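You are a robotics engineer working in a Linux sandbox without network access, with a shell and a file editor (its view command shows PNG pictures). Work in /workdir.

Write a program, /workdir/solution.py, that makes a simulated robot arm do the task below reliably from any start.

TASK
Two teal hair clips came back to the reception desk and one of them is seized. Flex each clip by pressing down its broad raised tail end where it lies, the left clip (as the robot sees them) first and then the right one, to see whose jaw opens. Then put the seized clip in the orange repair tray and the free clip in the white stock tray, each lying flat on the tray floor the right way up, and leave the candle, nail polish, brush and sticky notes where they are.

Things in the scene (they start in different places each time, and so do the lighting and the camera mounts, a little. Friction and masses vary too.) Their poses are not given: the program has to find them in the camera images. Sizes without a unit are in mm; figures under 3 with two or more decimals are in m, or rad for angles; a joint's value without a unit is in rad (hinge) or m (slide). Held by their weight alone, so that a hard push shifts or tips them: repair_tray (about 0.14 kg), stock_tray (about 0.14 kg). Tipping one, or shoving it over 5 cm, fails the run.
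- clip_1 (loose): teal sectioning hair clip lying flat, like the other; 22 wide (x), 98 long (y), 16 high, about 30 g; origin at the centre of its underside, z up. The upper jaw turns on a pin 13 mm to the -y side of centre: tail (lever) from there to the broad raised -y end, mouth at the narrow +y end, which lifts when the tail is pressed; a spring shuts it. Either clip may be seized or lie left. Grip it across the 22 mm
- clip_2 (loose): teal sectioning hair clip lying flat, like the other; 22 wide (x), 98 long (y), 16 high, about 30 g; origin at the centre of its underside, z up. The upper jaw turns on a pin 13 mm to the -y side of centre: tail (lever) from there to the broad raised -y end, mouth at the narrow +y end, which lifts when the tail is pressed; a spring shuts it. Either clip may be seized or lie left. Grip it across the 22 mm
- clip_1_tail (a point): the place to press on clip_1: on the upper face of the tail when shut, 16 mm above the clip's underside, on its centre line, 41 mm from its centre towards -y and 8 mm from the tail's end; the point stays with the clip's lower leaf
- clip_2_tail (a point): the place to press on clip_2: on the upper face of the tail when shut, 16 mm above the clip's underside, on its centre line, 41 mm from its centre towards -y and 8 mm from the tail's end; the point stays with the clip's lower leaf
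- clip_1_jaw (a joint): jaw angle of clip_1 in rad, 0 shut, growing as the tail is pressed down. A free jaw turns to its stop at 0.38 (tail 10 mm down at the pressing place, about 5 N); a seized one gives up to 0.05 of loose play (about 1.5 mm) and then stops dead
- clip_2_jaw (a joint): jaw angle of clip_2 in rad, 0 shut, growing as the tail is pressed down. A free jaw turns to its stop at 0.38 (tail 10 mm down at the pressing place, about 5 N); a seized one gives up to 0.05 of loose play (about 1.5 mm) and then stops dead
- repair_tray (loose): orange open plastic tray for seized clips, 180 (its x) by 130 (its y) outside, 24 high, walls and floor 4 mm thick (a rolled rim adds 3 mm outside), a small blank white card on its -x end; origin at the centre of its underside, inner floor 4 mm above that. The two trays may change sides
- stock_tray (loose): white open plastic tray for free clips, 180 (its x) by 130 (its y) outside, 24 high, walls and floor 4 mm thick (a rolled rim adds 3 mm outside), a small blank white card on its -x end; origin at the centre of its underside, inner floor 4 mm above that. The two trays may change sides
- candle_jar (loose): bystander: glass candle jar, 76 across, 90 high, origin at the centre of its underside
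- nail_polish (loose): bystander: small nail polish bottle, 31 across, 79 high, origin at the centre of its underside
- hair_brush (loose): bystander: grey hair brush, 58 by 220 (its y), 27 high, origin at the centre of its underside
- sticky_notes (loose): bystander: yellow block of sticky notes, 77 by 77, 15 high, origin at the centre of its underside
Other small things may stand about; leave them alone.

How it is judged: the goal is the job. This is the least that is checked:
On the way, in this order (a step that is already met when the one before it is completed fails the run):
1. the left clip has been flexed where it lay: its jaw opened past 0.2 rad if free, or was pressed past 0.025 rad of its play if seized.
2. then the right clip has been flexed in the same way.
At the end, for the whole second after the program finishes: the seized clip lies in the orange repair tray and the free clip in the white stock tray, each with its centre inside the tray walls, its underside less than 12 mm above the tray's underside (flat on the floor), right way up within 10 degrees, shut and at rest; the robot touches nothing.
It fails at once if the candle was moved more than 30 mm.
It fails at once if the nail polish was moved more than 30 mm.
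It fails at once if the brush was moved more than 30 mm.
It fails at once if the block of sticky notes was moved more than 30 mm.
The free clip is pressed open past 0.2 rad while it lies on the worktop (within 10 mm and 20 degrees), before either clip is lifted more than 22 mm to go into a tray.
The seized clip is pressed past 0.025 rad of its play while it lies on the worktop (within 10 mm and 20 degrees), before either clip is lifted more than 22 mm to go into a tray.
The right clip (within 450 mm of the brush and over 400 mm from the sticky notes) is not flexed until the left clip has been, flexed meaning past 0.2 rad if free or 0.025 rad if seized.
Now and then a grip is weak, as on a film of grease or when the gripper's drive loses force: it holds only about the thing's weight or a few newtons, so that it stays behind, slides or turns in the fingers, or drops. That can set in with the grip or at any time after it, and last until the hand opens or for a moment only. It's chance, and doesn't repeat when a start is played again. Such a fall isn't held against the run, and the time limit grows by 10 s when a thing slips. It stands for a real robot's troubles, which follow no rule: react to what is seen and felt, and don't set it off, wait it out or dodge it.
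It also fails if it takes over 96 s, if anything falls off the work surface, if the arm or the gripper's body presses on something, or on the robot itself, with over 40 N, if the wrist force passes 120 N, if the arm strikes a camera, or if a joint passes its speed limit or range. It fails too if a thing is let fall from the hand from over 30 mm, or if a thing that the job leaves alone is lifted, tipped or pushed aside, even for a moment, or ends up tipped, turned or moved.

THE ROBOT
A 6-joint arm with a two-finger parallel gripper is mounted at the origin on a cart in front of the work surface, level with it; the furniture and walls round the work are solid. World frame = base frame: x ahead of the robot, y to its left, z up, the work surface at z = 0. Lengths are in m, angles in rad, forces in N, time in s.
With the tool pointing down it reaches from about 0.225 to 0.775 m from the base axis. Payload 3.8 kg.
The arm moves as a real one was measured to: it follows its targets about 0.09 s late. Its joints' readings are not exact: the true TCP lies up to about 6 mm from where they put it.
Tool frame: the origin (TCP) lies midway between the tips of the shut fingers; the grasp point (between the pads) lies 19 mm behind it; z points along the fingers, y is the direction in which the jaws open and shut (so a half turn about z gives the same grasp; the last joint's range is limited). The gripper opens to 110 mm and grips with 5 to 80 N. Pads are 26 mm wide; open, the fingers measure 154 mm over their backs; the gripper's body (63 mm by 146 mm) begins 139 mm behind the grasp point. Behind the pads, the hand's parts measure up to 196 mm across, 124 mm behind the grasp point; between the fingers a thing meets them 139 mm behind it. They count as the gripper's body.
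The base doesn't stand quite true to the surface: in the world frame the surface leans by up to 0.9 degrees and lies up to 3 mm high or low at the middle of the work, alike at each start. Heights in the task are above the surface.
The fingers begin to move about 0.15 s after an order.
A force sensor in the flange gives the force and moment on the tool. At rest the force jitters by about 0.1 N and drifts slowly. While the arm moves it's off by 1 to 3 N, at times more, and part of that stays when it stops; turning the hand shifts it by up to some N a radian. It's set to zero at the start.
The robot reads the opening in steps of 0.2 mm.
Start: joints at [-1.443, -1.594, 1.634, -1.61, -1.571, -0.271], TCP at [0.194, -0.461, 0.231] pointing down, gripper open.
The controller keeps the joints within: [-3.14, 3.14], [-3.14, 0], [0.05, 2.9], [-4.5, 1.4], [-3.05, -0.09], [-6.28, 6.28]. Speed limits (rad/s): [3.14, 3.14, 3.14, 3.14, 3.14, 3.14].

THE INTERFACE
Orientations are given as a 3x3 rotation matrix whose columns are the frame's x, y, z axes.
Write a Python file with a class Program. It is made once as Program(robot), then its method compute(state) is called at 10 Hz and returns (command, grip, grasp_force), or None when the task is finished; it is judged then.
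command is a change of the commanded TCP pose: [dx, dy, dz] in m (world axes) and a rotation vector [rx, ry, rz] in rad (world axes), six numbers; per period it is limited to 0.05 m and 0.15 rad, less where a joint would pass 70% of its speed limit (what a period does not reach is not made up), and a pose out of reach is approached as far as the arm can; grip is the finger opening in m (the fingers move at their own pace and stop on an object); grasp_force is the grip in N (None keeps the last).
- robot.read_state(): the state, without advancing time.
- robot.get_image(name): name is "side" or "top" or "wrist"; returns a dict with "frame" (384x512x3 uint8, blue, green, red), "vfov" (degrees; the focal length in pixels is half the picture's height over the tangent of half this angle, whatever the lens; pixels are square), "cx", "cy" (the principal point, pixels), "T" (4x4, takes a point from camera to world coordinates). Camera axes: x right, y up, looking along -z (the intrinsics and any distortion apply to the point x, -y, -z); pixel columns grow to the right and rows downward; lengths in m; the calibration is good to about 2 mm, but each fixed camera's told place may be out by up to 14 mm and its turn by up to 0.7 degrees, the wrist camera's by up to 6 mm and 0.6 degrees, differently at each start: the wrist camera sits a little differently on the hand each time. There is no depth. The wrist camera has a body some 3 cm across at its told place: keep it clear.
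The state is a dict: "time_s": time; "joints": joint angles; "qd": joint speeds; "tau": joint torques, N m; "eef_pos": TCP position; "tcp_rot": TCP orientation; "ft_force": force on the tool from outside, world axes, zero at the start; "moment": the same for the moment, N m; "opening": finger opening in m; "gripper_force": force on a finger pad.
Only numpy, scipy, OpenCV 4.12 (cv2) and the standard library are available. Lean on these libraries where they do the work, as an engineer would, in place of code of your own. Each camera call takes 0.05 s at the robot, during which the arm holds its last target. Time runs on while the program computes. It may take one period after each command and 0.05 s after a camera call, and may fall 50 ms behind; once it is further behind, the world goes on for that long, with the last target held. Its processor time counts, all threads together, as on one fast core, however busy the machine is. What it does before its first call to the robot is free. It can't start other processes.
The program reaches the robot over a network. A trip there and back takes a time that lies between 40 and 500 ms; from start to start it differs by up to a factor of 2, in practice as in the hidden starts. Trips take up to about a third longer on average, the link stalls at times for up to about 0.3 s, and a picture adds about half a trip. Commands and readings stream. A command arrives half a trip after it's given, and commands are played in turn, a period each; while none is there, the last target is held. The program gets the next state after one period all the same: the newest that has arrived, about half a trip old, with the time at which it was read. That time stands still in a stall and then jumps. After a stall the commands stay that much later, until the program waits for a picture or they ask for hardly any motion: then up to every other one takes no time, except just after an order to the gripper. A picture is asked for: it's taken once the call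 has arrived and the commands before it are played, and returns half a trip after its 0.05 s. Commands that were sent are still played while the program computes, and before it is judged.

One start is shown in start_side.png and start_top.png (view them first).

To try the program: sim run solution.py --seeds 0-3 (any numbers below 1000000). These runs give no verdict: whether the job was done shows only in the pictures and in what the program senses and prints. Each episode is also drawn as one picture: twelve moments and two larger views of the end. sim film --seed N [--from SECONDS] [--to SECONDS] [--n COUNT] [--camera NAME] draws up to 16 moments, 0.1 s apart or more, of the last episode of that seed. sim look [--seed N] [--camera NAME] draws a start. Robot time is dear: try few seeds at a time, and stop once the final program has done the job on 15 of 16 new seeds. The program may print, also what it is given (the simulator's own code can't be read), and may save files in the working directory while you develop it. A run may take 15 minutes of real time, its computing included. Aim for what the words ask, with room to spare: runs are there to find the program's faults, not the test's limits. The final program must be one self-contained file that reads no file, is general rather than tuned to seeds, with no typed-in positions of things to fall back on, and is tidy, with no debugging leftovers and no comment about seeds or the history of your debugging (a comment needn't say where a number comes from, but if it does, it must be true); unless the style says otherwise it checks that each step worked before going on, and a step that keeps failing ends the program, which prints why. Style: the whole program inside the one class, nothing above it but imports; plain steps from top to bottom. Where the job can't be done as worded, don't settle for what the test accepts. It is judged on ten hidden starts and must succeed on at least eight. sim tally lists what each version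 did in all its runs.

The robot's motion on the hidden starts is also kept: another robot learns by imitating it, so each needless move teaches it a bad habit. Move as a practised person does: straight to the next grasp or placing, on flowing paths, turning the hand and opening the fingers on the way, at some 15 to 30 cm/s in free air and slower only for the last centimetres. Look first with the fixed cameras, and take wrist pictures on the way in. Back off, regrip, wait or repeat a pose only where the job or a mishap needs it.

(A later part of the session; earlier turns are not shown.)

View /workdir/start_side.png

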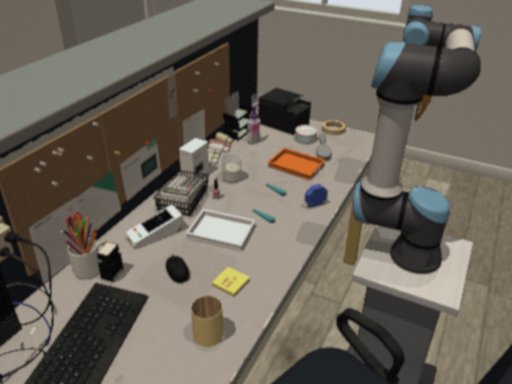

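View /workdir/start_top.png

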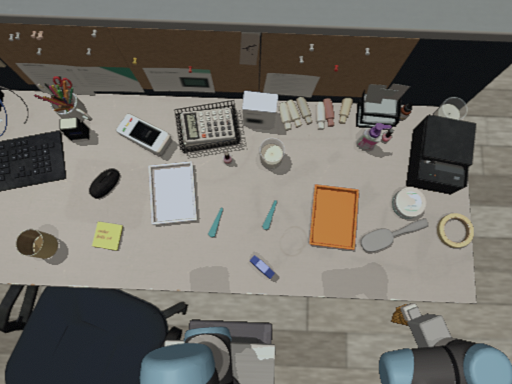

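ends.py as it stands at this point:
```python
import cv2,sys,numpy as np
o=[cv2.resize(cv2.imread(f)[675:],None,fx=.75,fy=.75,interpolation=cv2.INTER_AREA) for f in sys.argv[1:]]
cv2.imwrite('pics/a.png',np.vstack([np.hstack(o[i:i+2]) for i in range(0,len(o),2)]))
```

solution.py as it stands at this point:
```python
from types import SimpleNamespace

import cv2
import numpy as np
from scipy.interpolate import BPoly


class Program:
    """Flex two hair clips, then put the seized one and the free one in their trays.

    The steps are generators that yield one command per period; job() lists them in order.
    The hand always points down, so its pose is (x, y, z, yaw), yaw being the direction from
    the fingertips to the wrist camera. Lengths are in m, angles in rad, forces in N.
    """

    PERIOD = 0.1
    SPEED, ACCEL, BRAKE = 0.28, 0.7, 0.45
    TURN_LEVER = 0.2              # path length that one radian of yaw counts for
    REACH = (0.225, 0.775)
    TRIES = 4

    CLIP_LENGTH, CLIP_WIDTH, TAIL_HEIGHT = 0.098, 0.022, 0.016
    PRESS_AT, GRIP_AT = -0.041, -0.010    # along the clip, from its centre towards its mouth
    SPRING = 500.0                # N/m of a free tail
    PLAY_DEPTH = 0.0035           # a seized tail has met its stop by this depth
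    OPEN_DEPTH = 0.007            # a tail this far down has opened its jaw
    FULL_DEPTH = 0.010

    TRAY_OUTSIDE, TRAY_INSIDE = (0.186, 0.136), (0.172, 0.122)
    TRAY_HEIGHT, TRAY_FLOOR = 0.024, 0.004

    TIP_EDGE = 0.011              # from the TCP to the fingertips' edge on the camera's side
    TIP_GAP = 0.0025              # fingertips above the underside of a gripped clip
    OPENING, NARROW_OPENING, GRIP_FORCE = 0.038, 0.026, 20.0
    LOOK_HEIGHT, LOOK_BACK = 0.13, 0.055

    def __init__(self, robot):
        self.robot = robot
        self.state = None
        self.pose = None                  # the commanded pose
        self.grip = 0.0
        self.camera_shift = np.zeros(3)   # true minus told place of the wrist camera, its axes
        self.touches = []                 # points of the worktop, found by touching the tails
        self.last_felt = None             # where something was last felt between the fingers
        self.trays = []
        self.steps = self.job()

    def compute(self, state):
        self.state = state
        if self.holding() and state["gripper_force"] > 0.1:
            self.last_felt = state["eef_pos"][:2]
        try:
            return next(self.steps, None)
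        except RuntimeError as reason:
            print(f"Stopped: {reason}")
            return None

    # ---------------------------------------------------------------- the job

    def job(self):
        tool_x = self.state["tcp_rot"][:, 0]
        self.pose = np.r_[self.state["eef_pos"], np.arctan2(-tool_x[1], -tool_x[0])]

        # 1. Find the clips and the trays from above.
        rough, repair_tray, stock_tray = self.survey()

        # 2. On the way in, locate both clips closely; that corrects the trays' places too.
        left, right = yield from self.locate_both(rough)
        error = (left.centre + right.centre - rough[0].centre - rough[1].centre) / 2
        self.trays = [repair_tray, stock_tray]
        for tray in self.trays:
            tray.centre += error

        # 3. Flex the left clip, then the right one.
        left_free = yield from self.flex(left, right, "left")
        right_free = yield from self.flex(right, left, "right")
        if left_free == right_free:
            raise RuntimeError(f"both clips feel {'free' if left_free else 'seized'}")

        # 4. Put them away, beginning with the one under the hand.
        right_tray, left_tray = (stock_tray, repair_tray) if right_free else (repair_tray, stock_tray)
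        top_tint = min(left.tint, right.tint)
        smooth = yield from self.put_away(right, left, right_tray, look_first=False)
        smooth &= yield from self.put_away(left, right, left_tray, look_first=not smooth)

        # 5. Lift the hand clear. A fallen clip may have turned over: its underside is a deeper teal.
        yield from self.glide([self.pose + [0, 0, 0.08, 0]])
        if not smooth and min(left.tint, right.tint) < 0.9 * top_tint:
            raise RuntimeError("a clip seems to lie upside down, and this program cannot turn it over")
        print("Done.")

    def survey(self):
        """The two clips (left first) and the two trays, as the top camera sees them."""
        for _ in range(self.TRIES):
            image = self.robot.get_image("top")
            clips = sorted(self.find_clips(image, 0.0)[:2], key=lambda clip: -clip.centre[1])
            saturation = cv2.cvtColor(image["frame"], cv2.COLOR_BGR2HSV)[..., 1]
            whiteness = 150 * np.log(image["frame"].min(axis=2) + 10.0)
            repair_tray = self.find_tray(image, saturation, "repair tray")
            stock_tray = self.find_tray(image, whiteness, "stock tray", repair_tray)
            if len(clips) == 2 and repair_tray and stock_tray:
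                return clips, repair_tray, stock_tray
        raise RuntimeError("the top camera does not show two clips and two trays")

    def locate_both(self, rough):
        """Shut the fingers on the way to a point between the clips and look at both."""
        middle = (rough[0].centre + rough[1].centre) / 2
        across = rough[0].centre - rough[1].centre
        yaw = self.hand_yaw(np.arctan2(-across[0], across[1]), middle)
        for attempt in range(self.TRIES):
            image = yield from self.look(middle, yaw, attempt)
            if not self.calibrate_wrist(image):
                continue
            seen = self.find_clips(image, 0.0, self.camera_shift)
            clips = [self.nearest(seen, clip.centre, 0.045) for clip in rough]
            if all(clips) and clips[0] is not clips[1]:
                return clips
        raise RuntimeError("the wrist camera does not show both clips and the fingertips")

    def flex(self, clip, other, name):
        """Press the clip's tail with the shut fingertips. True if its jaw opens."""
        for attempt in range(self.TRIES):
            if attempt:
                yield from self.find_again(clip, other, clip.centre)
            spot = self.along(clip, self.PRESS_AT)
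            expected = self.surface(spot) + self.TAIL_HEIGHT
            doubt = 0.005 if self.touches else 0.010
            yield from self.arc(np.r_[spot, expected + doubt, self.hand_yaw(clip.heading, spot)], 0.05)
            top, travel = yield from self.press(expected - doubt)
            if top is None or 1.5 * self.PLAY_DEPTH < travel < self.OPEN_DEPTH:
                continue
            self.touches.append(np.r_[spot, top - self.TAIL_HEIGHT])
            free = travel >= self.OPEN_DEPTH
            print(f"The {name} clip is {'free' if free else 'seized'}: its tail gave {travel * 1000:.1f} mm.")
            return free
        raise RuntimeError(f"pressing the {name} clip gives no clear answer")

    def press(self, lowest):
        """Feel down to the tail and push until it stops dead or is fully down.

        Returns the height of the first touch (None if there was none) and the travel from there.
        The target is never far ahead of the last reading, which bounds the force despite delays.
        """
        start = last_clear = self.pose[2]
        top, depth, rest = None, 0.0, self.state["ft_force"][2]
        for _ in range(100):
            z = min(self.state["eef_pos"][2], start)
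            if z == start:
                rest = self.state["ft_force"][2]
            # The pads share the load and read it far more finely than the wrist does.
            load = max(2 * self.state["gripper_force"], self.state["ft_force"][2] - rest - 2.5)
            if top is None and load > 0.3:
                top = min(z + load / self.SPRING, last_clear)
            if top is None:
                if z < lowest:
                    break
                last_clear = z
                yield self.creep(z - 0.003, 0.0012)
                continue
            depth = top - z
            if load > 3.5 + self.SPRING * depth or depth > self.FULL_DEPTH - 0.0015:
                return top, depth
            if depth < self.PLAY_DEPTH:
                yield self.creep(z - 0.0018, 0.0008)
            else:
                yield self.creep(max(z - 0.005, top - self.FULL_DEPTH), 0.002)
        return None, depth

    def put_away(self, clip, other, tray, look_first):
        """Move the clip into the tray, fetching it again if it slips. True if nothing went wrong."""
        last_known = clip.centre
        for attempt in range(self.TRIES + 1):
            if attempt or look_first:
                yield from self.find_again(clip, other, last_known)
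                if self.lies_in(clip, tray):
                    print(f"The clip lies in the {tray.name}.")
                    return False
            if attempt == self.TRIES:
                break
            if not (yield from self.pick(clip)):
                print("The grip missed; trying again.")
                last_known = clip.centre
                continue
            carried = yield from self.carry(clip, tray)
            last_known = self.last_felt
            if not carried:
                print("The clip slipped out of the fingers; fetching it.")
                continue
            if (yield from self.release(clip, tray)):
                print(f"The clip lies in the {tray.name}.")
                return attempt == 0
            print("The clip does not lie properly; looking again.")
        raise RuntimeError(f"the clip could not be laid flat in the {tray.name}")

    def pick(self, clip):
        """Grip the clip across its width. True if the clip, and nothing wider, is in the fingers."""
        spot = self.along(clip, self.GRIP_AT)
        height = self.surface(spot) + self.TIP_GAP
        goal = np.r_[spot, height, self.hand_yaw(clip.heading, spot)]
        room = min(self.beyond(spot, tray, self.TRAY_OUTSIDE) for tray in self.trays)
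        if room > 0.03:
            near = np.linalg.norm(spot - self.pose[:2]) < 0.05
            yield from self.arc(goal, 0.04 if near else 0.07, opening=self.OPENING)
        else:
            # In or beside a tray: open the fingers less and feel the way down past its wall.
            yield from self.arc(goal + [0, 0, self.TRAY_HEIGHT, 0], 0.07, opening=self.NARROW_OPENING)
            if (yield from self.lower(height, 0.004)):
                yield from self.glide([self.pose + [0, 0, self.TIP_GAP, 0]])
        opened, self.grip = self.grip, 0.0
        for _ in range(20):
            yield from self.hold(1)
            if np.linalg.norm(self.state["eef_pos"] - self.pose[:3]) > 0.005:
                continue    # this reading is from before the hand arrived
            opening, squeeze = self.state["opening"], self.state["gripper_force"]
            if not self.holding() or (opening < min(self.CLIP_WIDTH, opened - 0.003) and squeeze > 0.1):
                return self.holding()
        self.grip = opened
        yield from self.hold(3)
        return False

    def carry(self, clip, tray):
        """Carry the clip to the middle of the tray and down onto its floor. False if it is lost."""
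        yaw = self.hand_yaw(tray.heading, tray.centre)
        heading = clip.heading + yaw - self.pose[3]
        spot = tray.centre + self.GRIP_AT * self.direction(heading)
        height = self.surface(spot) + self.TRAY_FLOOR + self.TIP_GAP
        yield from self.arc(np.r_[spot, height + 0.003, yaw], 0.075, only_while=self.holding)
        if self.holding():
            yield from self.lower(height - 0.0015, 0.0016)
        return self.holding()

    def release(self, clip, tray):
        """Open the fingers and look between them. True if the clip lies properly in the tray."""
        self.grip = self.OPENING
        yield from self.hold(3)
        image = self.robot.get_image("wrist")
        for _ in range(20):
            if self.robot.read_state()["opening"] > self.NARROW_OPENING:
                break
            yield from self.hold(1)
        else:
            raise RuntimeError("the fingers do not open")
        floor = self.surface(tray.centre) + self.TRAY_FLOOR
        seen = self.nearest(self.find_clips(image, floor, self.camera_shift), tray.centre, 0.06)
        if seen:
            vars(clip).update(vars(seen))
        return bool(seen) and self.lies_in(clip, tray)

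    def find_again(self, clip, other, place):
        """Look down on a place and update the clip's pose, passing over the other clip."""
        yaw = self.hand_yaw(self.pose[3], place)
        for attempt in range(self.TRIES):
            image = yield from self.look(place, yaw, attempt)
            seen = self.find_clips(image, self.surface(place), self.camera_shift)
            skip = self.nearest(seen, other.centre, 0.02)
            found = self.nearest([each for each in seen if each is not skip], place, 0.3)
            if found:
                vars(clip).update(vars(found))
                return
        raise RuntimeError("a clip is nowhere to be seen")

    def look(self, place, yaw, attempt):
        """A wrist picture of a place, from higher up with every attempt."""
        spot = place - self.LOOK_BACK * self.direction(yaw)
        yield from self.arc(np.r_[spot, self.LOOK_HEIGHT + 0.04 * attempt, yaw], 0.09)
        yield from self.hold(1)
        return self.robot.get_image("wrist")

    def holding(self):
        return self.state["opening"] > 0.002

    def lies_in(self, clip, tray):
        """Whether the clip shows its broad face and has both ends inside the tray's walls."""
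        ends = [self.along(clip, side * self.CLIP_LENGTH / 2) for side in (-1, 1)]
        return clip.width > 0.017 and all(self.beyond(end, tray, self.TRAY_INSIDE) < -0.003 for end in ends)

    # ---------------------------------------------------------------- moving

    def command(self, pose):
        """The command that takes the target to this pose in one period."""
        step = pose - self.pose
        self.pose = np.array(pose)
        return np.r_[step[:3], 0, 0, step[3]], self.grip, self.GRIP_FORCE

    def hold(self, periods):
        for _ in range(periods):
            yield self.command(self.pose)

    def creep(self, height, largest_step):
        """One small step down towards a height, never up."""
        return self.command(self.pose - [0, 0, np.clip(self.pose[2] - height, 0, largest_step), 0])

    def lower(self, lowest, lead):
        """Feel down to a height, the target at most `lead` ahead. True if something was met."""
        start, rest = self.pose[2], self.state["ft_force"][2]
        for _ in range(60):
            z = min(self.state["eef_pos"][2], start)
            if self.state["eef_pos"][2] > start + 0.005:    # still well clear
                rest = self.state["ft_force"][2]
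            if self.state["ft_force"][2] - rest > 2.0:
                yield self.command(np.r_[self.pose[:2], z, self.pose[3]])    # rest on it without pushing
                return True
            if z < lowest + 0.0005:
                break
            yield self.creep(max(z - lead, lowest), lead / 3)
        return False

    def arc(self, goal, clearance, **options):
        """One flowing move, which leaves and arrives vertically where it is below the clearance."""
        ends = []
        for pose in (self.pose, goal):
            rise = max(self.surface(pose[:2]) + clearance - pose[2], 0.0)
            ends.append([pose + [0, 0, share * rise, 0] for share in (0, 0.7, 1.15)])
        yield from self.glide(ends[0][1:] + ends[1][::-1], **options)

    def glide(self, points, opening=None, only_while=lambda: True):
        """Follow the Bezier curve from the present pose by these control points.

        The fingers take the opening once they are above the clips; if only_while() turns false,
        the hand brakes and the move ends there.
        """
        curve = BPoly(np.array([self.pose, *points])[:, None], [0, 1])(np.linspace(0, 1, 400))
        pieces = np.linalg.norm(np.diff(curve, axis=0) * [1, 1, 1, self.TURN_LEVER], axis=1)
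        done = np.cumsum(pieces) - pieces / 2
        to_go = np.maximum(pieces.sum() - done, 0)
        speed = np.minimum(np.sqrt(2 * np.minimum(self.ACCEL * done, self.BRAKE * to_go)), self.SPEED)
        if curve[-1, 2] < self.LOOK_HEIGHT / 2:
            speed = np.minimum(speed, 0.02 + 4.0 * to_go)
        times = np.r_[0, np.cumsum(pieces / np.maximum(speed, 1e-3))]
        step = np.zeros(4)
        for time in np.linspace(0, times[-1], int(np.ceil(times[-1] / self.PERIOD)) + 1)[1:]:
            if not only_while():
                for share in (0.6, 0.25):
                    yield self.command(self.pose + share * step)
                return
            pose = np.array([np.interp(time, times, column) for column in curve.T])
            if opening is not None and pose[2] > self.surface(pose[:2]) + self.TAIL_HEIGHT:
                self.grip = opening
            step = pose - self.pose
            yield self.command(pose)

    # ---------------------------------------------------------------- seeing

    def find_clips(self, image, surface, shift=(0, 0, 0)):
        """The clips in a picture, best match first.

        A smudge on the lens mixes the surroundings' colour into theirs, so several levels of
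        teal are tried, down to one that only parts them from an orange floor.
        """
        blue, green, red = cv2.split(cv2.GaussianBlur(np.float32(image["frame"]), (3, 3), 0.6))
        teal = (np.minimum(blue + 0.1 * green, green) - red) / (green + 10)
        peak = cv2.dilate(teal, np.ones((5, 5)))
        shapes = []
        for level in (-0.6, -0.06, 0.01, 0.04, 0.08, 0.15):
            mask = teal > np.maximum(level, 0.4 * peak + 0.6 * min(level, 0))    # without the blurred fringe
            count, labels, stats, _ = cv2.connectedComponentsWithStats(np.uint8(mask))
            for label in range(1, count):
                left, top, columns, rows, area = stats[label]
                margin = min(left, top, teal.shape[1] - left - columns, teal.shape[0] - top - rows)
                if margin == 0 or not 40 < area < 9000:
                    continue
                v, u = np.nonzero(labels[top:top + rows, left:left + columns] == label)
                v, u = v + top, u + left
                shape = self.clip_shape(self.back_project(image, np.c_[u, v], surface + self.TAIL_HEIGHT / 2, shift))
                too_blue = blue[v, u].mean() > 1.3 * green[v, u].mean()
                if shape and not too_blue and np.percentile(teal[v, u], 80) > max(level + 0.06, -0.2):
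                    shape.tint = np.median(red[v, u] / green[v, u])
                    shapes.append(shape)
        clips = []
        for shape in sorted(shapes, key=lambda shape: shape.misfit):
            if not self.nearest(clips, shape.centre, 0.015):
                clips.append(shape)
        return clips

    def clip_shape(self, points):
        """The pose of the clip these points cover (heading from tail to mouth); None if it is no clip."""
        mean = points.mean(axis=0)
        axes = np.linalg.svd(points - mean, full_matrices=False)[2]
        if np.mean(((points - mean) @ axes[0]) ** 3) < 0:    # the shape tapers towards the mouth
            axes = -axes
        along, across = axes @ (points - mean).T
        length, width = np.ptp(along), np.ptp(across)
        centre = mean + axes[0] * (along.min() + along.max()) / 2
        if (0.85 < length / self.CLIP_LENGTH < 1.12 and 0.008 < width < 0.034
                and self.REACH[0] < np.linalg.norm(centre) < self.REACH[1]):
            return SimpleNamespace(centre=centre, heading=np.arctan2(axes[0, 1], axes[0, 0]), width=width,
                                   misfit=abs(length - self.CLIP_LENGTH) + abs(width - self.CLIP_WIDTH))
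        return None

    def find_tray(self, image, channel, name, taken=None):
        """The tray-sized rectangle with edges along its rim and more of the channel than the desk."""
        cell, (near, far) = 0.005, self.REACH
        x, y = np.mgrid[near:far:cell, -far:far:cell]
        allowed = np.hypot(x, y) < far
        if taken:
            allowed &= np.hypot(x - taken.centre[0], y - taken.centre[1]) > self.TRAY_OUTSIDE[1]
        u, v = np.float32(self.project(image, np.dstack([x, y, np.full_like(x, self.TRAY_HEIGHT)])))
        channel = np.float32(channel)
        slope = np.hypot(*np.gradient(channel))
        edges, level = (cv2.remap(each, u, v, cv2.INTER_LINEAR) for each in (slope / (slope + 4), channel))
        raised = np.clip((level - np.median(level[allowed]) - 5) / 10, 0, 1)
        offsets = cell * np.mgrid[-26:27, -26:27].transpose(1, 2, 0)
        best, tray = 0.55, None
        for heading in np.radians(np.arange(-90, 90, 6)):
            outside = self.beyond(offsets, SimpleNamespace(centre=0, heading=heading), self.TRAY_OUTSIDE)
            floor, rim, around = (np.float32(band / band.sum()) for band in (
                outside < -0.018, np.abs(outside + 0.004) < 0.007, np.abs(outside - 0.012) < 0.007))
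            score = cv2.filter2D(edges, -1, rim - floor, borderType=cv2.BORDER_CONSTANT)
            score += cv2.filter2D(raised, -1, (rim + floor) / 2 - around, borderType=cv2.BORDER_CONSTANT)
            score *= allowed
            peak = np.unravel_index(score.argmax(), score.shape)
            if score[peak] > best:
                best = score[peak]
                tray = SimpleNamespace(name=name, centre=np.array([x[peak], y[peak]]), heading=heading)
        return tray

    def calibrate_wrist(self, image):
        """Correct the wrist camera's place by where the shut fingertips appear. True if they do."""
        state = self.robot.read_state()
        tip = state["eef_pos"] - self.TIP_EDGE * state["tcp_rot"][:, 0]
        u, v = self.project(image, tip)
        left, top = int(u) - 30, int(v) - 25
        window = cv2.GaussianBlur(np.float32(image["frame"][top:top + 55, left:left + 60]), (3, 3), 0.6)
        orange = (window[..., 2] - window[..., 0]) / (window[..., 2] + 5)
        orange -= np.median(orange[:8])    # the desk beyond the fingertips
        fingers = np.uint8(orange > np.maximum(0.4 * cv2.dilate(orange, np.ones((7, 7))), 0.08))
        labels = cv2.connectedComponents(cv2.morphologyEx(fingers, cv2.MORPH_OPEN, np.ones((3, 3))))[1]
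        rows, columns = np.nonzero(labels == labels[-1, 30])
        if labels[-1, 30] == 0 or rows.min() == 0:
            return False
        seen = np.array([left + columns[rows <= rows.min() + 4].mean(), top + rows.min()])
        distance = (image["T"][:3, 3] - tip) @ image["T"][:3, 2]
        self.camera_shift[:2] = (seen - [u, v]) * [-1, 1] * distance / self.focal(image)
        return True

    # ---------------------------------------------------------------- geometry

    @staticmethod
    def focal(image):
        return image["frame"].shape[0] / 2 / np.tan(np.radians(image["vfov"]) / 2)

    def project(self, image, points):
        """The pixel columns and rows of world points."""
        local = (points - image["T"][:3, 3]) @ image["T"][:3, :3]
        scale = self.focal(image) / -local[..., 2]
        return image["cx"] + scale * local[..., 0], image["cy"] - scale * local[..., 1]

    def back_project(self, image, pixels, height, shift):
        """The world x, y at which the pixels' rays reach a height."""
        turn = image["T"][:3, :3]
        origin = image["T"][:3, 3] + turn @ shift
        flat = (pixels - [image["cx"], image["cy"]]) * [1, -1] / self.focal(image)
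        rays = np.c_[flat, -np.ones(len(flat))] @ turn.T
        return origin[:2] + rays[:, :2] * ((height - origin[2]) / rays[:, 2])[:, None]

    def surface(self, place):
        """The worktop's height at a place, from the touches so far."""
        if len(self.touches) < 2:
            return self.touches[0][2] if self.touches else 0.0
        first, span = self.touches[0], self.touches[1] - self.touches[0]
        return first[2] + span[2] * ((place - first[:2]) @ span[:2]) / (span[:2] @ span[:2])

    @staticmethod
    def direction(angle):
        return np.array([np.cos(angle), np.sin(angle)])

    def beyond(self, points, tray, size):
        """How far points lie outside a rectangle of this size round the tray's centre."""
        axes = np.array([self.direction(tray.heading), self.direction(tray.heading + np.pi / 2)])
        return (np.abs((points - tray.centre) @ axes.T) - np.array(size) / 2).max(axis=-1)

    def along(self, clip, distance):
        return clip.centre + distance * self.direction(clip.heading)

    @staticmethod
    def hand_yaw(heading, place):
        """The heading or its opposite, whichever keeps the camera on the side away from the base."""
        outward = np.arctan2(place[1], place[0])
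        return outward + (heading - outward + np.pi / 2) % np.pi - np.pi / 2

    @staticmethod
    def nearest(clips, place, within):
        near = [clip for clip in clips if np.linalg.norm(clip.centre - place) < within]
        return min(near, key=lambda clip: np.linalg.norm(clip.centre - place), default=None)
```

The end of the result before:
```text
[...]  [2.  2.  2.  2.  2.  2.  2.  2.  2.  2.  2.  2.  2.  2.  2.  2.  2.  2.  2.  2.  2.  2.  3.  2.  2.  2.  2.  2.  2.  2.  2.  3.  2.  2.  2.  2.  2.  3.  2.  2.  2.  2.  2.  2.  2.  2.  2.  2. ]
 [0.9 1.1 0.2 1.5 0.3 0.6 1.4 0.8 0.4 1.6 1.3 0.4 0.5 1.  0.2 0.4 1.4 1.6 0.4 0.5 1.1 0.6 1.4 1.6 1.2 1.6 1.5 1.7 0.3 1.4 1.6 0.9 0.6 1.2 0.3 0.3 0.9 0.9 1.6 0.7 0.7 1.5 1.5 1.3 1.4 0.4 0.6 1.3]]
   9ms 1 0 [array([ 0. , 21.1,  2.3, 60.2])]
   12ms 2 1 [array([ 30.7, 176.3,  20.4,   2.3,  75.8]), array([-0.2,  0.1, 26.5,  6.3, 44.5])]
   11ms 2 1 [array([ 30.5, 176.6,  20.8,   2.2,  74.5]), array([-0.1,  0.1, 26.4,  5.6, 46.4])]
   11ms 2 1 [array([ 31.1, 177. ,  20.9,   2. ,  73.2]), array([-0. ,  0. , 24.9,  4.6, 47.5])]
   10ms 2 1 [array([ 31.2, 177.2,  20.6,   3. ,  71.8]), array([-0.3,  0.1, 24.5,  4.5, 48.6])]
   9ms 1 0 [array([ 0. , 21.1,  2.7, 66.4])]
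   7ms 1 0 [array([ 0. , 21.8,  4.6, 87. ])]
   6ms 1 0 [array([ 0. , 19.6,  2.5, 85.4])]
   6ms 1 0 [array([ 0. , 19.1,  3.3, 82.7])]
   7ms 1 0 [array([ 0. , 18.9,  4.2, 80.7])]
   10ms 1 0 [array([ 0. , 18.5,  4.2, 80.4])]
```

```bash
cd /workdir; python3 - <<'E'
import pickle,glob,cv2,numpy as np
from solution import Program
np.set_printoptions(precision=1,suppress=True,linewidth=200)
p=Program(None);base=pickle.load(open(sorted(glob.glob('d/start_*'))[0],'rb'))['top'];m=[]
for f in sorted(glob.glob('looks/*')):
    a=p.find_clips(dict(base,frame=cv2.imread(f)),0); m+=[(c.misfit*1e3,c.tint*100) for c in a[:2]]
    if len(a)>2: print(f,[np.r_[c.centre*1e3,c.width*1e3,c.misfit*1e3,c.tint*100] for c in a])
print(np.max(m,0))
E
```

```text
looks/116.png [array([488.1,  51.6,  21.6,   1.8,  69.4]), array([ 508.6, -107.4,   21.4,    2.5,   69.6]), array([346.6, -97.3,  28.7,  20.3,  93.4])]
looks/122.png [array([ 532.8, -146.4,   21.6,    1.3,   70.9]), array([530.1,  33.2,  21.6,   3.2,  71.7]), array([ 372.4, -122.7,   29.7,   19.9,   92.6])]
looks/129.png [array([ 486.1, -108.2,   20.9,    1.2,   63.4]), array([522.4,  39.1,  20.2,   2.8,  62.6]), array([ 556.2, -531.4,   32. ,   23.6,   94. ])]
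[ 7.9 73.1]
```

```bash
cd /workdir; python3 - <<'E'
s=open('solution.py').read()
a=s.index("        length, width = np.ptp(along)"); b=s.index("    def find_tray(")
s=s[:a]+'''        width = np.ptp(across)
        misfit = abs(np.ptp(along) - self.CLIP_LENGTH) + abs(width - self.CLIP_WIDTH)
        centre = mean + axes[0] * (along.min() + along.max()) / 2
        if misfit > 0.016 or not self.REACH[0] < np.linalg.norm(centre) < self.REACH[1]:
            return None
        return SimpleNamespace(centre=centre, heading=np.arctan2(axes[0, 1], axes[0, 0]), width=width, misfit=misfit)

'''+s[b:]
open('solution.py','w').write(s)
E
python3 th.py | tail -4 | cut -c1-200; sim run solution.py --seeds 301; sim run solution.py --seeds 500-507 | grep -v drawn
```

```text
260 8 74 [0.  0.3 2.9 8.8]
[[2.  2.  2.  2.  2.  2.  2.  2.  2.  2.  2.  2.  2.  2.  2.  2.  2.  2.  2.  2.  2.  2.  2.  2.  2.  2.  2.  2.  2.  2.  2.  2.  2.  2.  2.  2.  2.  2.  2.  2.  2.  2.  2.  2.  2.  2.  2.  2. ]
 [2.  2.  2.  2.  2.  2.  2.  2.  2.  2.  2.  2.  2.  2.  2.  2.  2.  2.  2.  2.  2.  2.  2.  2.  2.  2.  2.  2.  2.  2.  2.  2.  2.  2.  2.  2.  2.  2.  2.  2.  2.  2.  2.  2.  2.  2.  2.  2. ]
 [0.9 1.1 0.2 1.5 0.3 0.6 1.4 0.8 0.4 1.6 1.3 0.4 0.5 1.  0.2 0.4 1.4 1.6 0.4 0.5 1.1 0.6 1.4 1.6 1.2 1.6 1.5 1.7 0.3 1.4 1.6 0.9 0.6 1.2 0.3 0.3 0.9 0.9 1.6 0.7 0.7 1.5 1.5 1.3 1.4 0.4 0.6 1.3]]
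seed 301: ran (23.7 s, 0.29 s of it while the program computed)
  peaks (forces smoothed over 0.04 s; joint_speed as a share of its limit): {'wrist_N': 13.91, 'joint_speed': 0.43}
  printed:
    The left clip is seized: its tail gave 3.1 mm.
    The right clip is free: its tail gave 9.1 mm.
    The clip lies in the stock tray.
    The clip lies in the repair tray.
    Done.
seed 301 drawn, picture: /workdir/pics/film_44_301.png
1 run
seed 500: ran (22.57 s, 0.29 s of it while the program computed)
  peaks (forces smoothed over 0.04 s; joint_speed as a share of its limit): {'wrist_N': 15.36, 'joint_speed': 0.35}
  printed:
    The left clip is seized: its tail gave 2.7 mm.
    The right clip is free: its tail gave 8.7 mm.
    The clip lies in the stock tray.
    The clip lies in the repair tray.
    Done.
seed 501: ran (22.21 s, 0.32 s of it while the program computed)
  peaks (forces smoothed over 0.04 s; joint_speed as a share of its limit): {'wrist_N': 12.82, 'joint_speed': 0.27}
  printed:
    The left clip is seized: its tail gave 2.9 mm.
    The right clip is free: its tail gave 8.9 mm.
    The clip lies in the stock tray.
    The clip lies in the repair tray.
    Done.
seed 502: ran (23.11 s, 0.29 s of it while the program computed)
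  peaks (forces smoothed over 0.04 s; joint_speed as a share of its limit): {'wrist_N': 14.43, 'joint_speed': 0.3}
  printed:
    The left clip is seized: its tail gave 2.7 mm.
    The right clip is free: its tail gave 9.3 mm.
    The clip lies in the stock tray.
    The clip lies in the repair tray.
    Done.
seed 503: ran (22.83 s, 0.33 s of it while the program computed)
  peaks (forces smoothed over 0.04 s; joint_speed as a share of its limit): {'wrist_N': 13.26, 'joint_speed': 0.31}
  printed:
    The left clip is free: its tail gave 8.9 mm.
    The right clip is seized: its tail gave 3.1 mm.
    The clip lies in the repair tray.
    The clip lies in the stock tray.
    Done.
seed 504: ran (23.9 s, 0.3 s of it while the program computed)
  peaks (forces smoothed over 0.04 s; joint_speed as a share of its limit): {'wrist_N': 16.38, 'joint_speed': 0.3}
  printed:
    The left clip is seized: its tail gave 3.1 mm.
    The right clip is free: its tail gave 9.0 mm.
    The clip lies in the stock tray.
    The clip lies in the repair tray.
    Done.
seed 505: ran (23.57 s, 0.31 s of it while the program computed)
  peaks (forces smoothed over 0.04 s; joint_speed as a share of its limit): {'wrist_N': 17.38, 'joint_speed': 0.38}
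  printed:
    The left clip is seized: its tail gave 2.7 mm.
    The right clip is free: its tail gave 9.2 mm.
    The clip lies in the stock tray.
    The clip lies in the repair tray.
    Done.
seed 506: ran (22.27 s, 0.29 s of it while the program computed)
  peaks (forces smoothed over 0.04 s; joint_speed as a share of its limit): {'wrist_N': 14.83, 'joint_speed': 0.31}
  printed:
    The left clip is free: its tail gave 8.6 mm.
    The right clip is seized: its tail gave 3.1 mm.
    The clip lies in the repair tray.
    The clip lies in the stock tray.
    Done.
seed 507: ran (22.02 s, 0.28 s of it while the program computed)
  peaks (forces smoothed over 0.04 s; joint_speed as a share of its limit): {'wrist_N': 15.05, 'joint_speed': 0.29}
  printed:
    The left clip is free: its tail gave 8.6 mm.
    The right clip is seized: its tail gave 2.7 mm.
    The clip lies in the repair tray.
    The clip lies in the stock tray.
    Done.
8 run
```

```bash
cd /workdir; sim run solution.py --seeds 508-515 | grep -v drawn; python3 ends.py pics/film_*_50[0-7].png; mv pics/a.png pics/b.png; python3 ends.py pics/film_*_50[89].png pics/film_*_51[0-5].png; sim film --seed 507 --from 5 --to 9.5 --n 16 --camera side
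```

View /workdir/pics/b.png

View /workdir/pics/a.png

```text
seed 508: ran (22.17 s, 0.3 s of it while the program computed)
  peaks (forces smoothed over 0.04 s; joint_speed as a share of its limit): {'wrist_N': 21.03, 'joint_speed': 0.29}
  printed:
    The left clip is seized: its tail gave 2.8 mm.
    The right clip is free: its tail gave 9.0 mm.
    The clip lies in the stock tray.
    The clip lies in the repair tray.
    Done.
seed 509: ran (23.27 s, 0.29 s of it while the program computed)
  peaks (forces smoothed over 0.04 s; joint_speed as a share of its limit): {'wrist_N': 13.74, 'joint_speed': 0.29}
  printed:
    The left clip is seized: its tail gave 2.5 mm.
    The right clip is free: its tail gave 8.9 mm.
    The clip lies in the stock tray.
    The clip lies in the repair tray.
    Done.
seed 510: ran (22.39 s, 0.28 s of it while the program computed)
  peaks (forces smoothed over 0.04 s; joint_speed as a share of its limit): {'wrist_N': 16.02, 'joint_speed': 0.39}
  printed:
    The left clip is free: its tail gave 8.6 mm.
    The right clip is seized: its tail gave 2.4 mm.
    The clip lies in the repair tray.
    The clip lies in the stock tray.
    Done.
seed 511: ran (22.93 s, 0.29 s of it while the program computed)
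  peaks (forces smoothed over 0.04 s; joint_speed as a share of its limit): {'wrist_N': 12.98, 'joint_speed': 0.37}
  printed:
    The left clip is free: its tail gave 9.1 mm.
    The right clip is seized: its tail gave 2.7 mm.
    The clip lies in the repair tray.
    The clip lies in the stock tray.
    Done.
seed 512: ran (22.41 s, 0.28 s of it while the program computed)
  peaks (forces smoothed over 0.04 s; joint_speed as a share of its limit): {'wrist_N': 11.76, 'joint_speed': 0.22}
  printed:
    The left clip is free: its tail gave 8.9 mm.
    The right clip is seized: its tail gave 2.7 mm.
    The clip lies in the repair tray.
    The clip lies in the stock tray.
    Done.
seed 513: ran (23.03 s, 0.24 s of it while the program computed)
  peaks (forces smoothed over 0.04 s; joint_speed as a share of its limit): {'wrist_N': 13.43, 'joint_speed': 0.2}
  printed:
    The left clip is seized: its tail gave 2.7 mm.
    The right clip is free: its tail gave 9.2 mm.
    The clip lies in the stock tray.
    The clip lies in the repair tray.
    Done.
seed 514: ran (21.89 s, 0.3 s of it while the program computed)
  peaks (forces smoothed over 0.04 s; joint_speed as a share of its limit): {'wrist_N': 11.76, 'joint_speed': 0.35}
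  printed:
    The left clip is seized: its tail gave 2.7 mm.
    The right clip is free: its tail gave 9.1 mm.
    The clip lies in the stock tray.
    The clip lies in the repair tray.
    Done.
seed 515: ran (22.17 s, 0.3 s of it while the program computed)
  peaks (forces smoothed over 0.04 s; joint_speed as a share of its limit): {'wrist_N': 16.63, 'joint_speed': 0.42}
  printed:
    The left clip is seized: its tail gave 2.9 mm.
    The right clip is free: its tail gave 8.6 mm.
    The clip lies in the stock tray.
    The clip lies in the repair tray.
    Done.
8 run
picture: /workdir/pics/part_4_507.png
```

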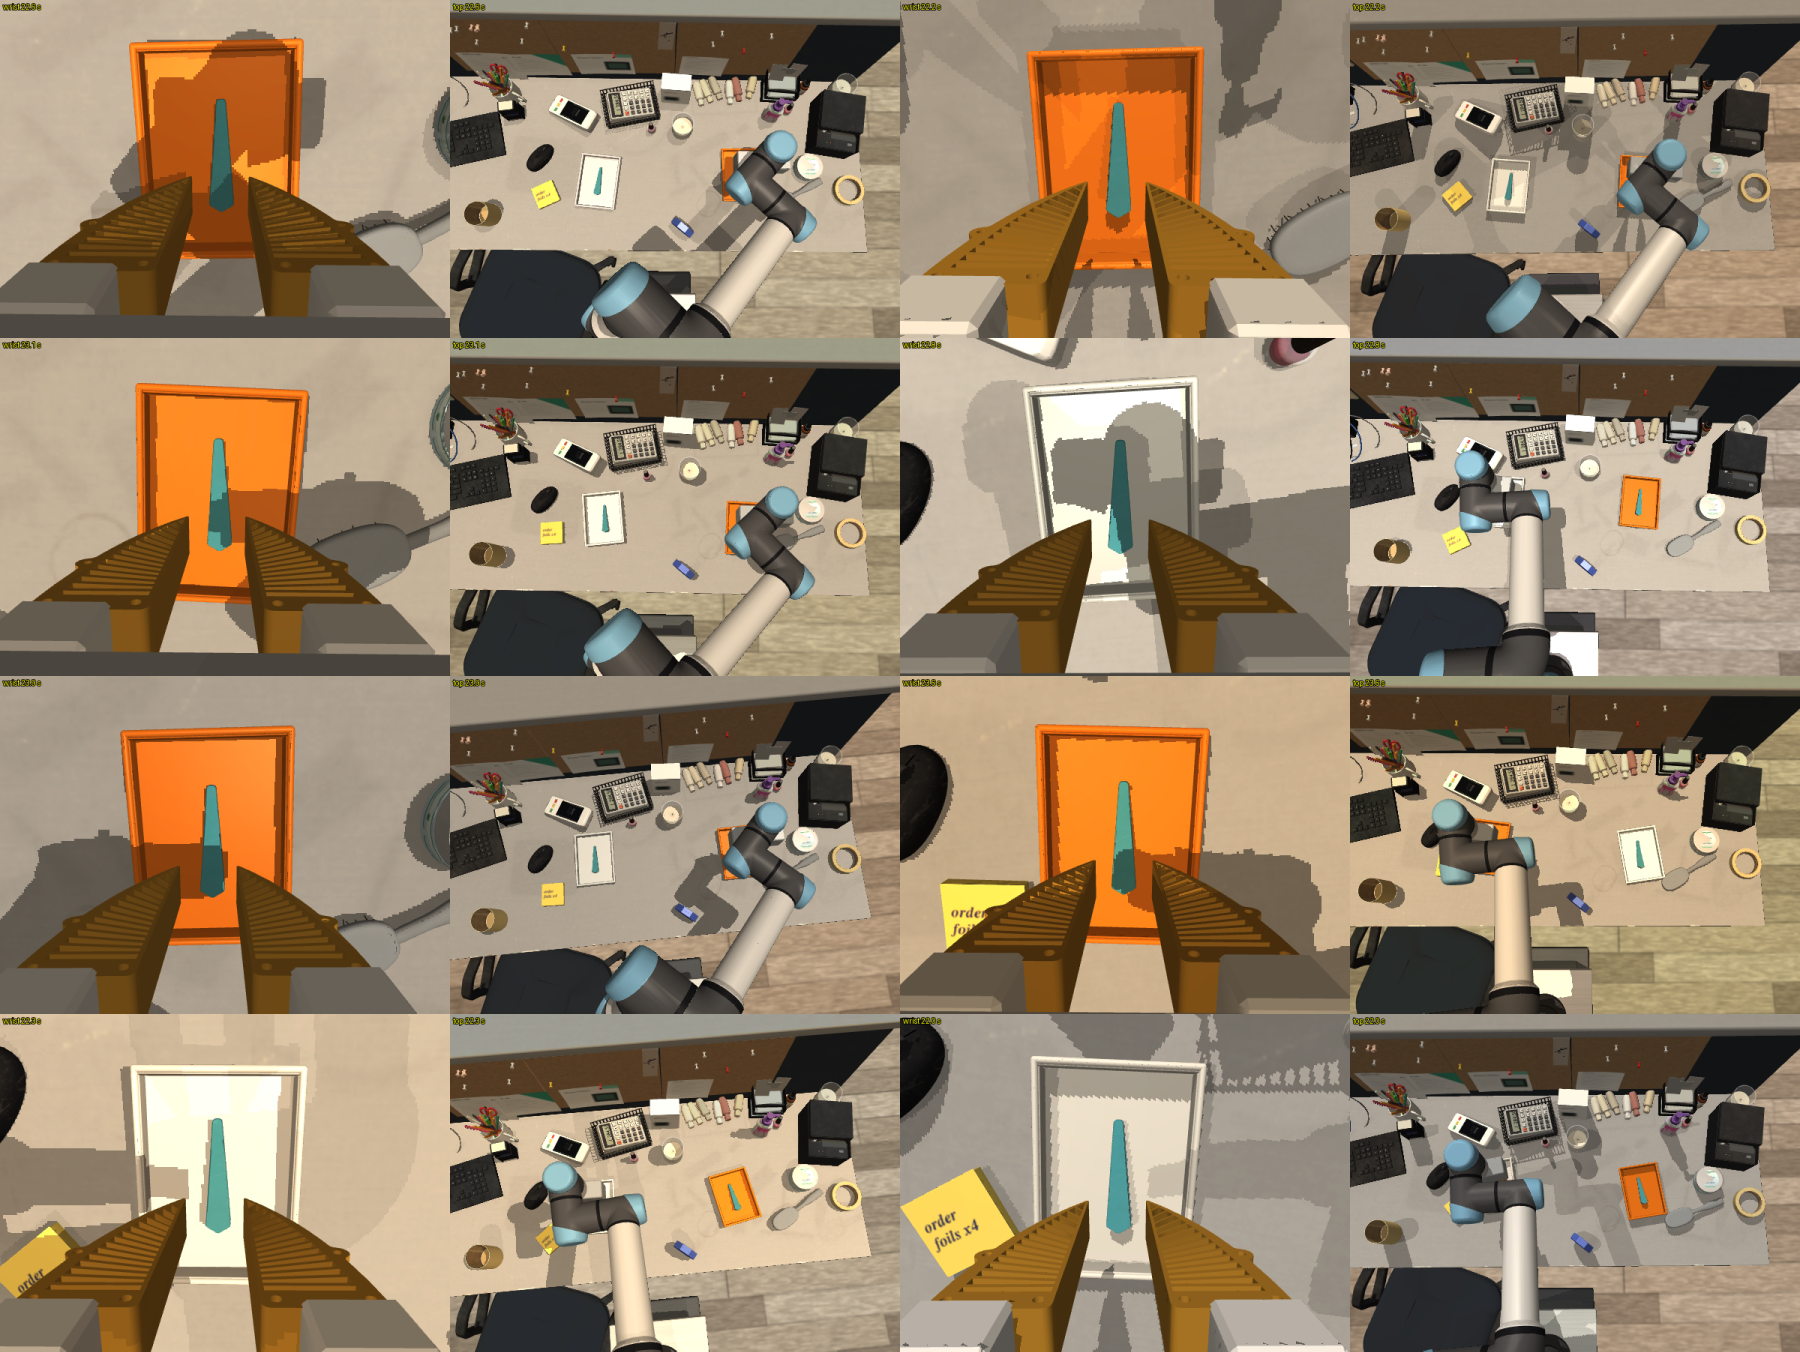

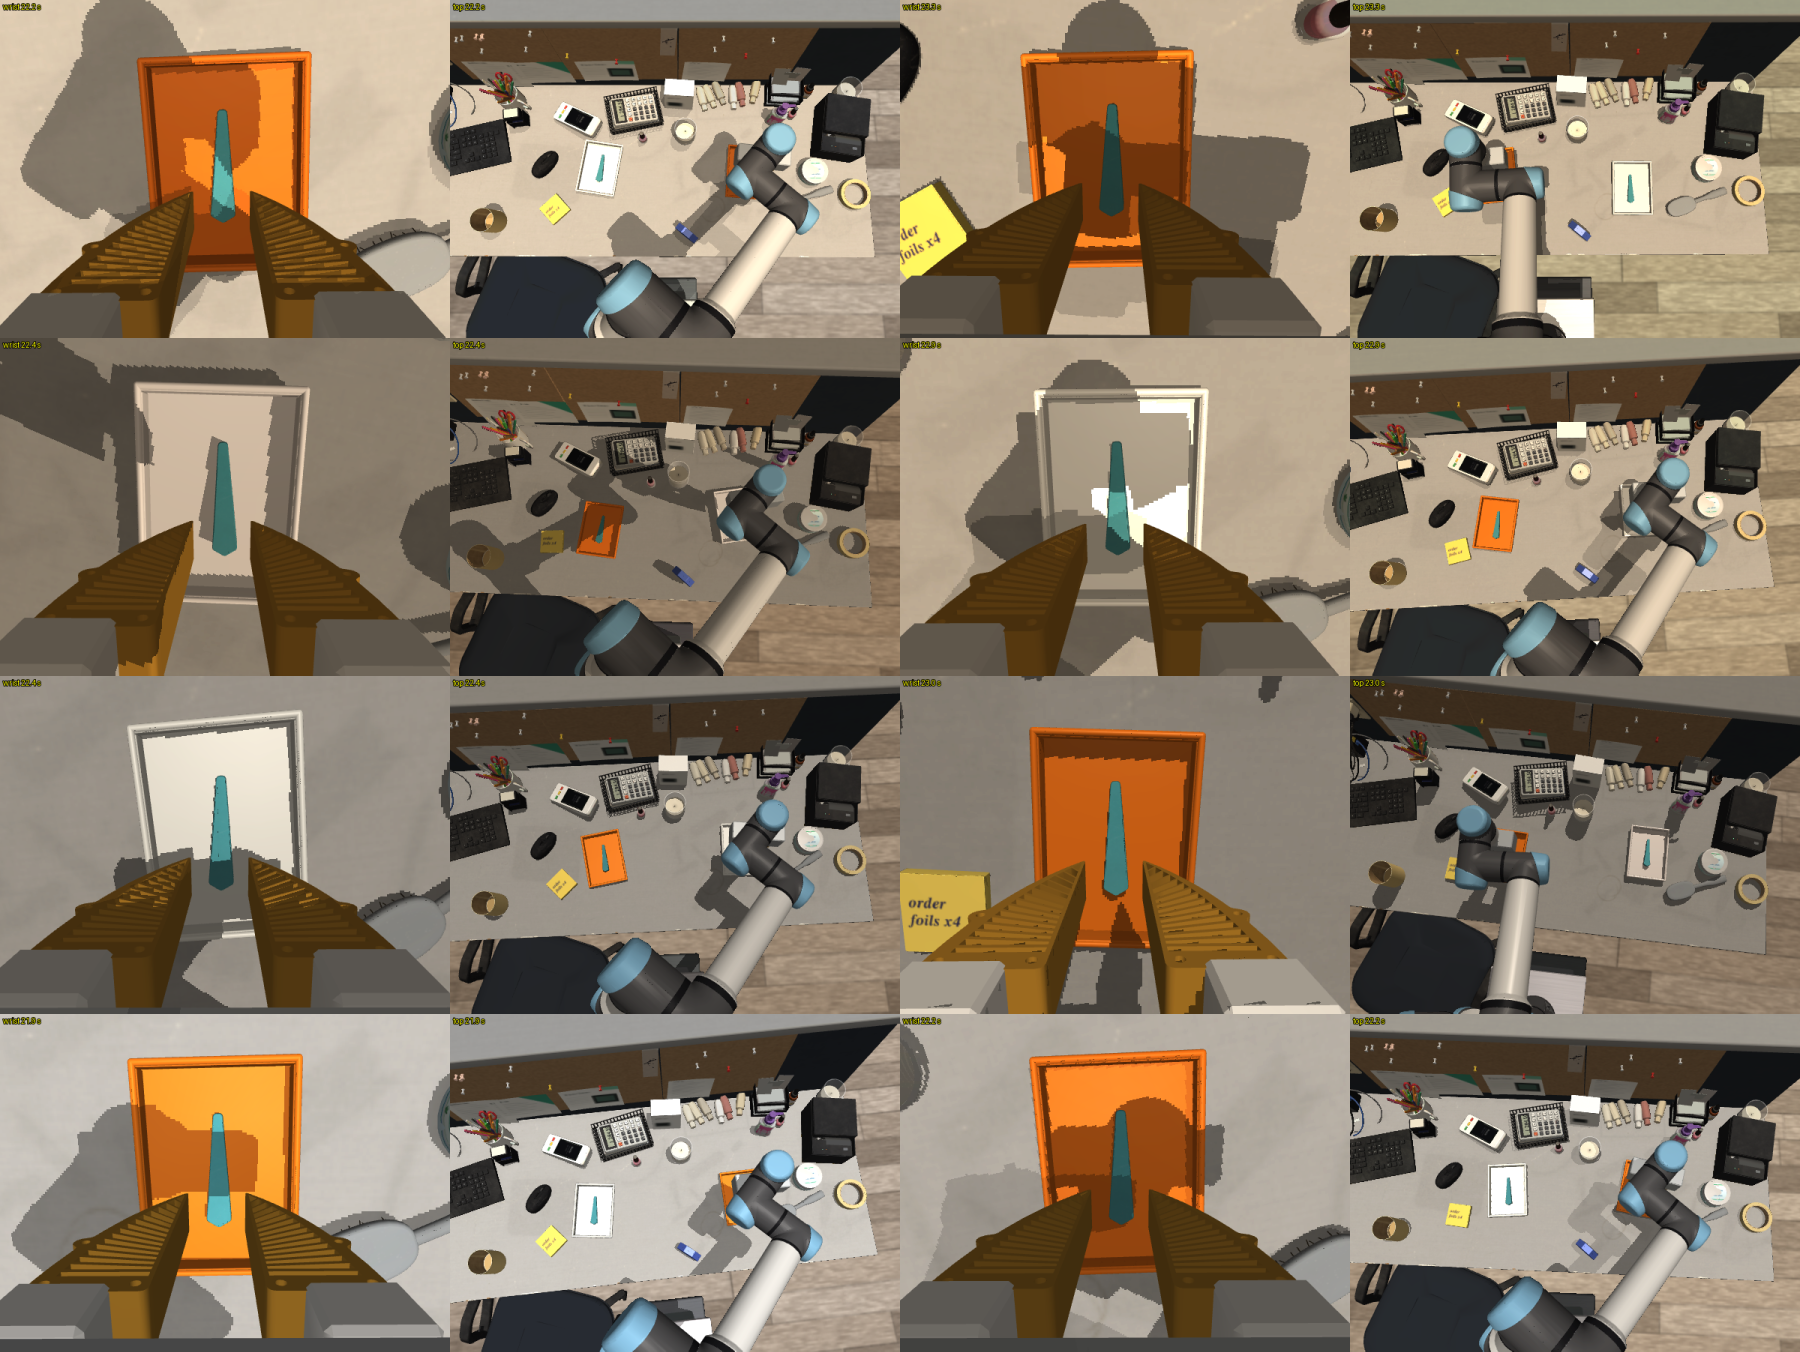

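```bash
cd /workdir; python3 - <<'E'
import cv2,numpy as np
im=cv2.imread('pics/part_4_507.png')
t=[cv2.resize(im[r*225+95:r*225+150,c*300+120:c*300+190],None,fx=5,fy=5,interpolation=cv2.INTER_CUBIC) for r in range(4) for c in range(4)]
cv2.imwrite('pics/a.png',np.vstack([np.hstack(t[i:i+4]) for i in range(0,16,4)]))
E
p=$(sim film --seed 403 --from 10 --to 19 --n 16 --camera wrist | awk '{print $2}'); cp $p pics/b.png; sim tally solution.py | tail -20; grep -n -i "seed\|dbg\|pickle" solution.py
```

View /workdir/pics/a.png

View /workdir/pics/b.png

```text
version 1, probe.py: 6 runs, on seeds 0-5; peak wrist force 0 N, highest fall 0 mm, largest shift of a thing to be left alone 0 mm
version 2, probe2.py: 2 runs, on seeds 0-1; peak wrist force 37 N, highest fall 0 mm, largest shift of a thing to be left alone 0 mm
version 3, dev.py: 3 runs, on seeds 2-4; peak wrist force 20 N, highest fall 0 mm, largest shift of a thing to be left alone 0 mm
version 4, devf.py: 4 runs, on seeds 5-8; peak wrist force 15 N, highest fall 38 mm, largest shift of a thing to be left alone 0 mm
version 5, solution.py: 8 runs, on seeds 200-207; peak wrist force 32 N, highest fall 0 mm, largest shift of a thing to be left alone 0 mm
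version 6, solution.py: 9 runs, on seeds 203,300-307; peak wrist force 18 N, highest fall 0 mm, largest shift of a thing to be left alone 0 mm
version 7, dev.py: 1 runs, on seeds 301; peak wrist force 14 N, highest fall 0 mm, largest shift of a thing to be left alone 0 mm
version 8, solution.py: 9 runs, on seeds 301,400-407; peak wrist force 18 N, highest fall 0 mm, largest shift of a thing to be left alone 0 mm
version 9, dev.py: 1 runs, on seeds 301; peak wrist force 16 N, highest fall 0 mm, largest shift of a thing to be left alone 0 mm
version 10, solution.py as it stands: 17 runs, on seeds 301,500-515; peak wrist force 21 N, highest fall 0 mm, largest shift of a thing to be left alone 0 mm
```

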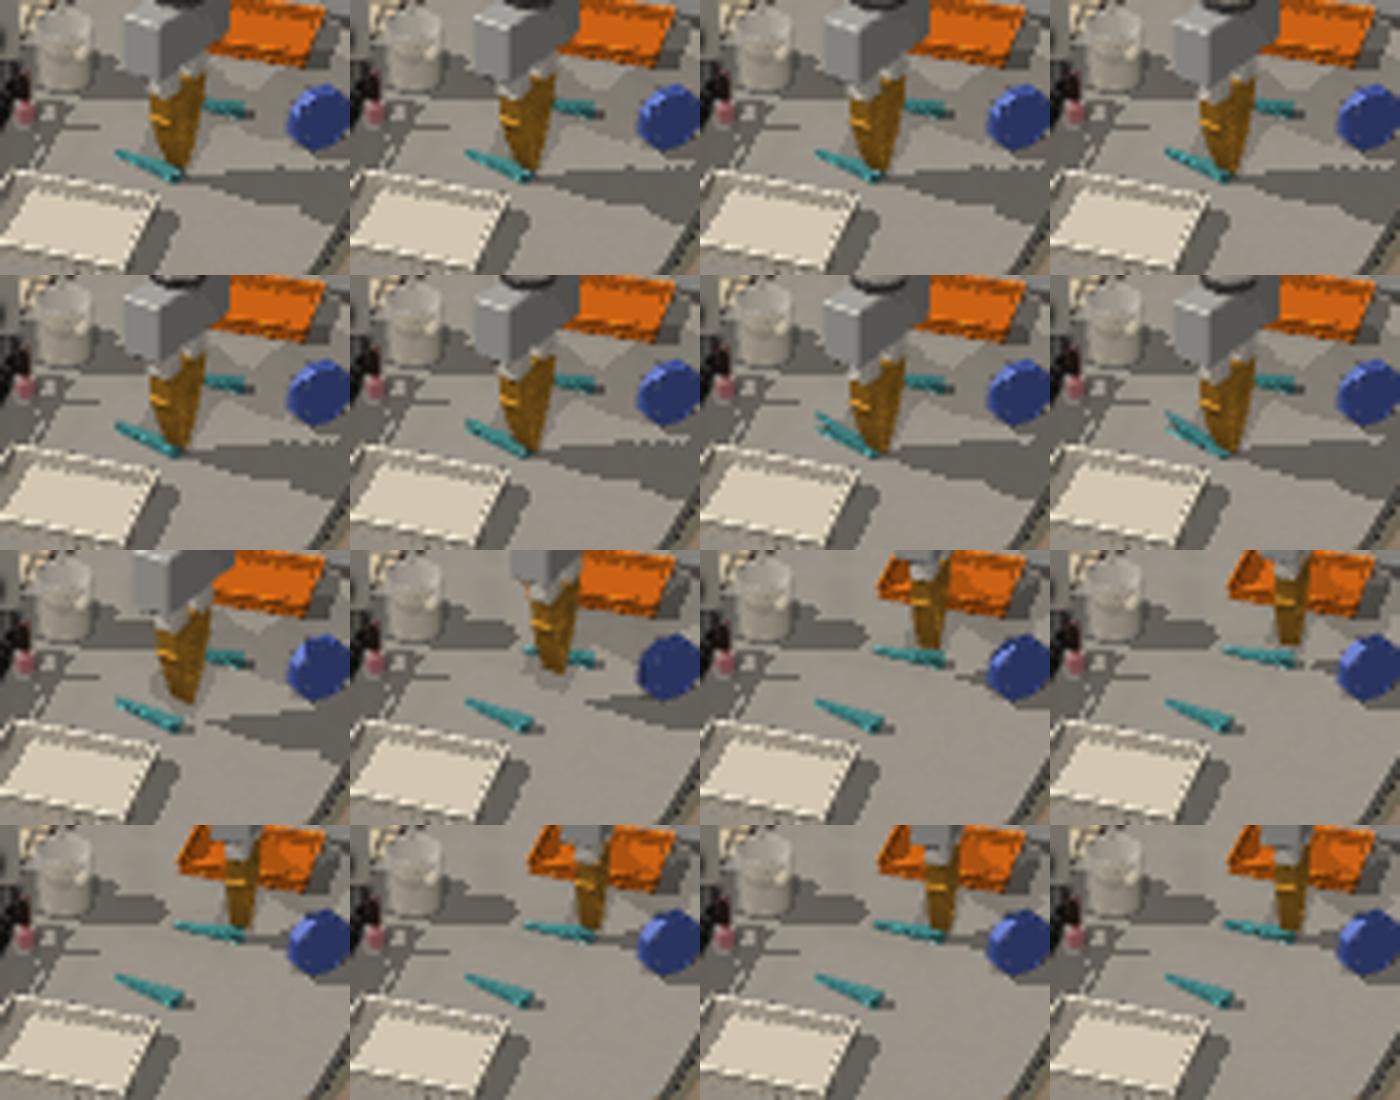

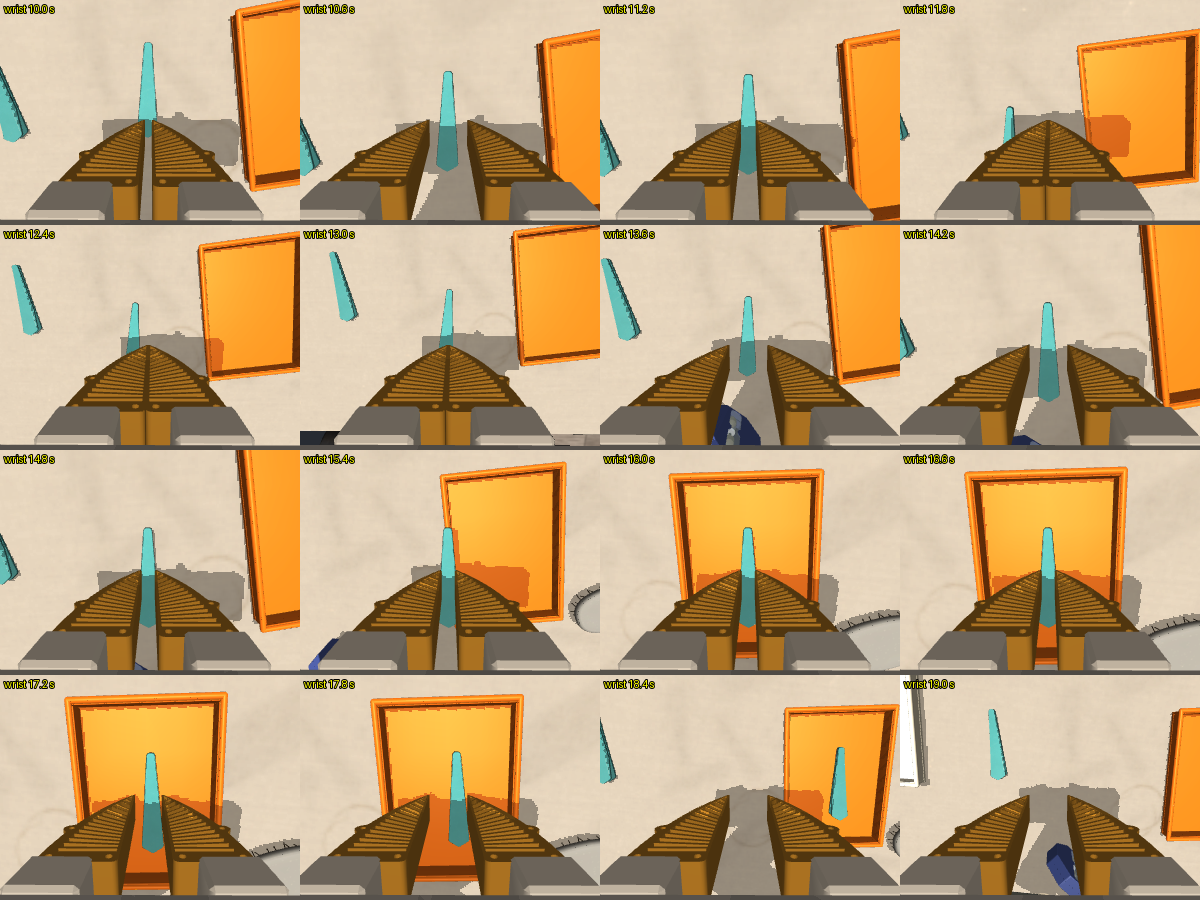

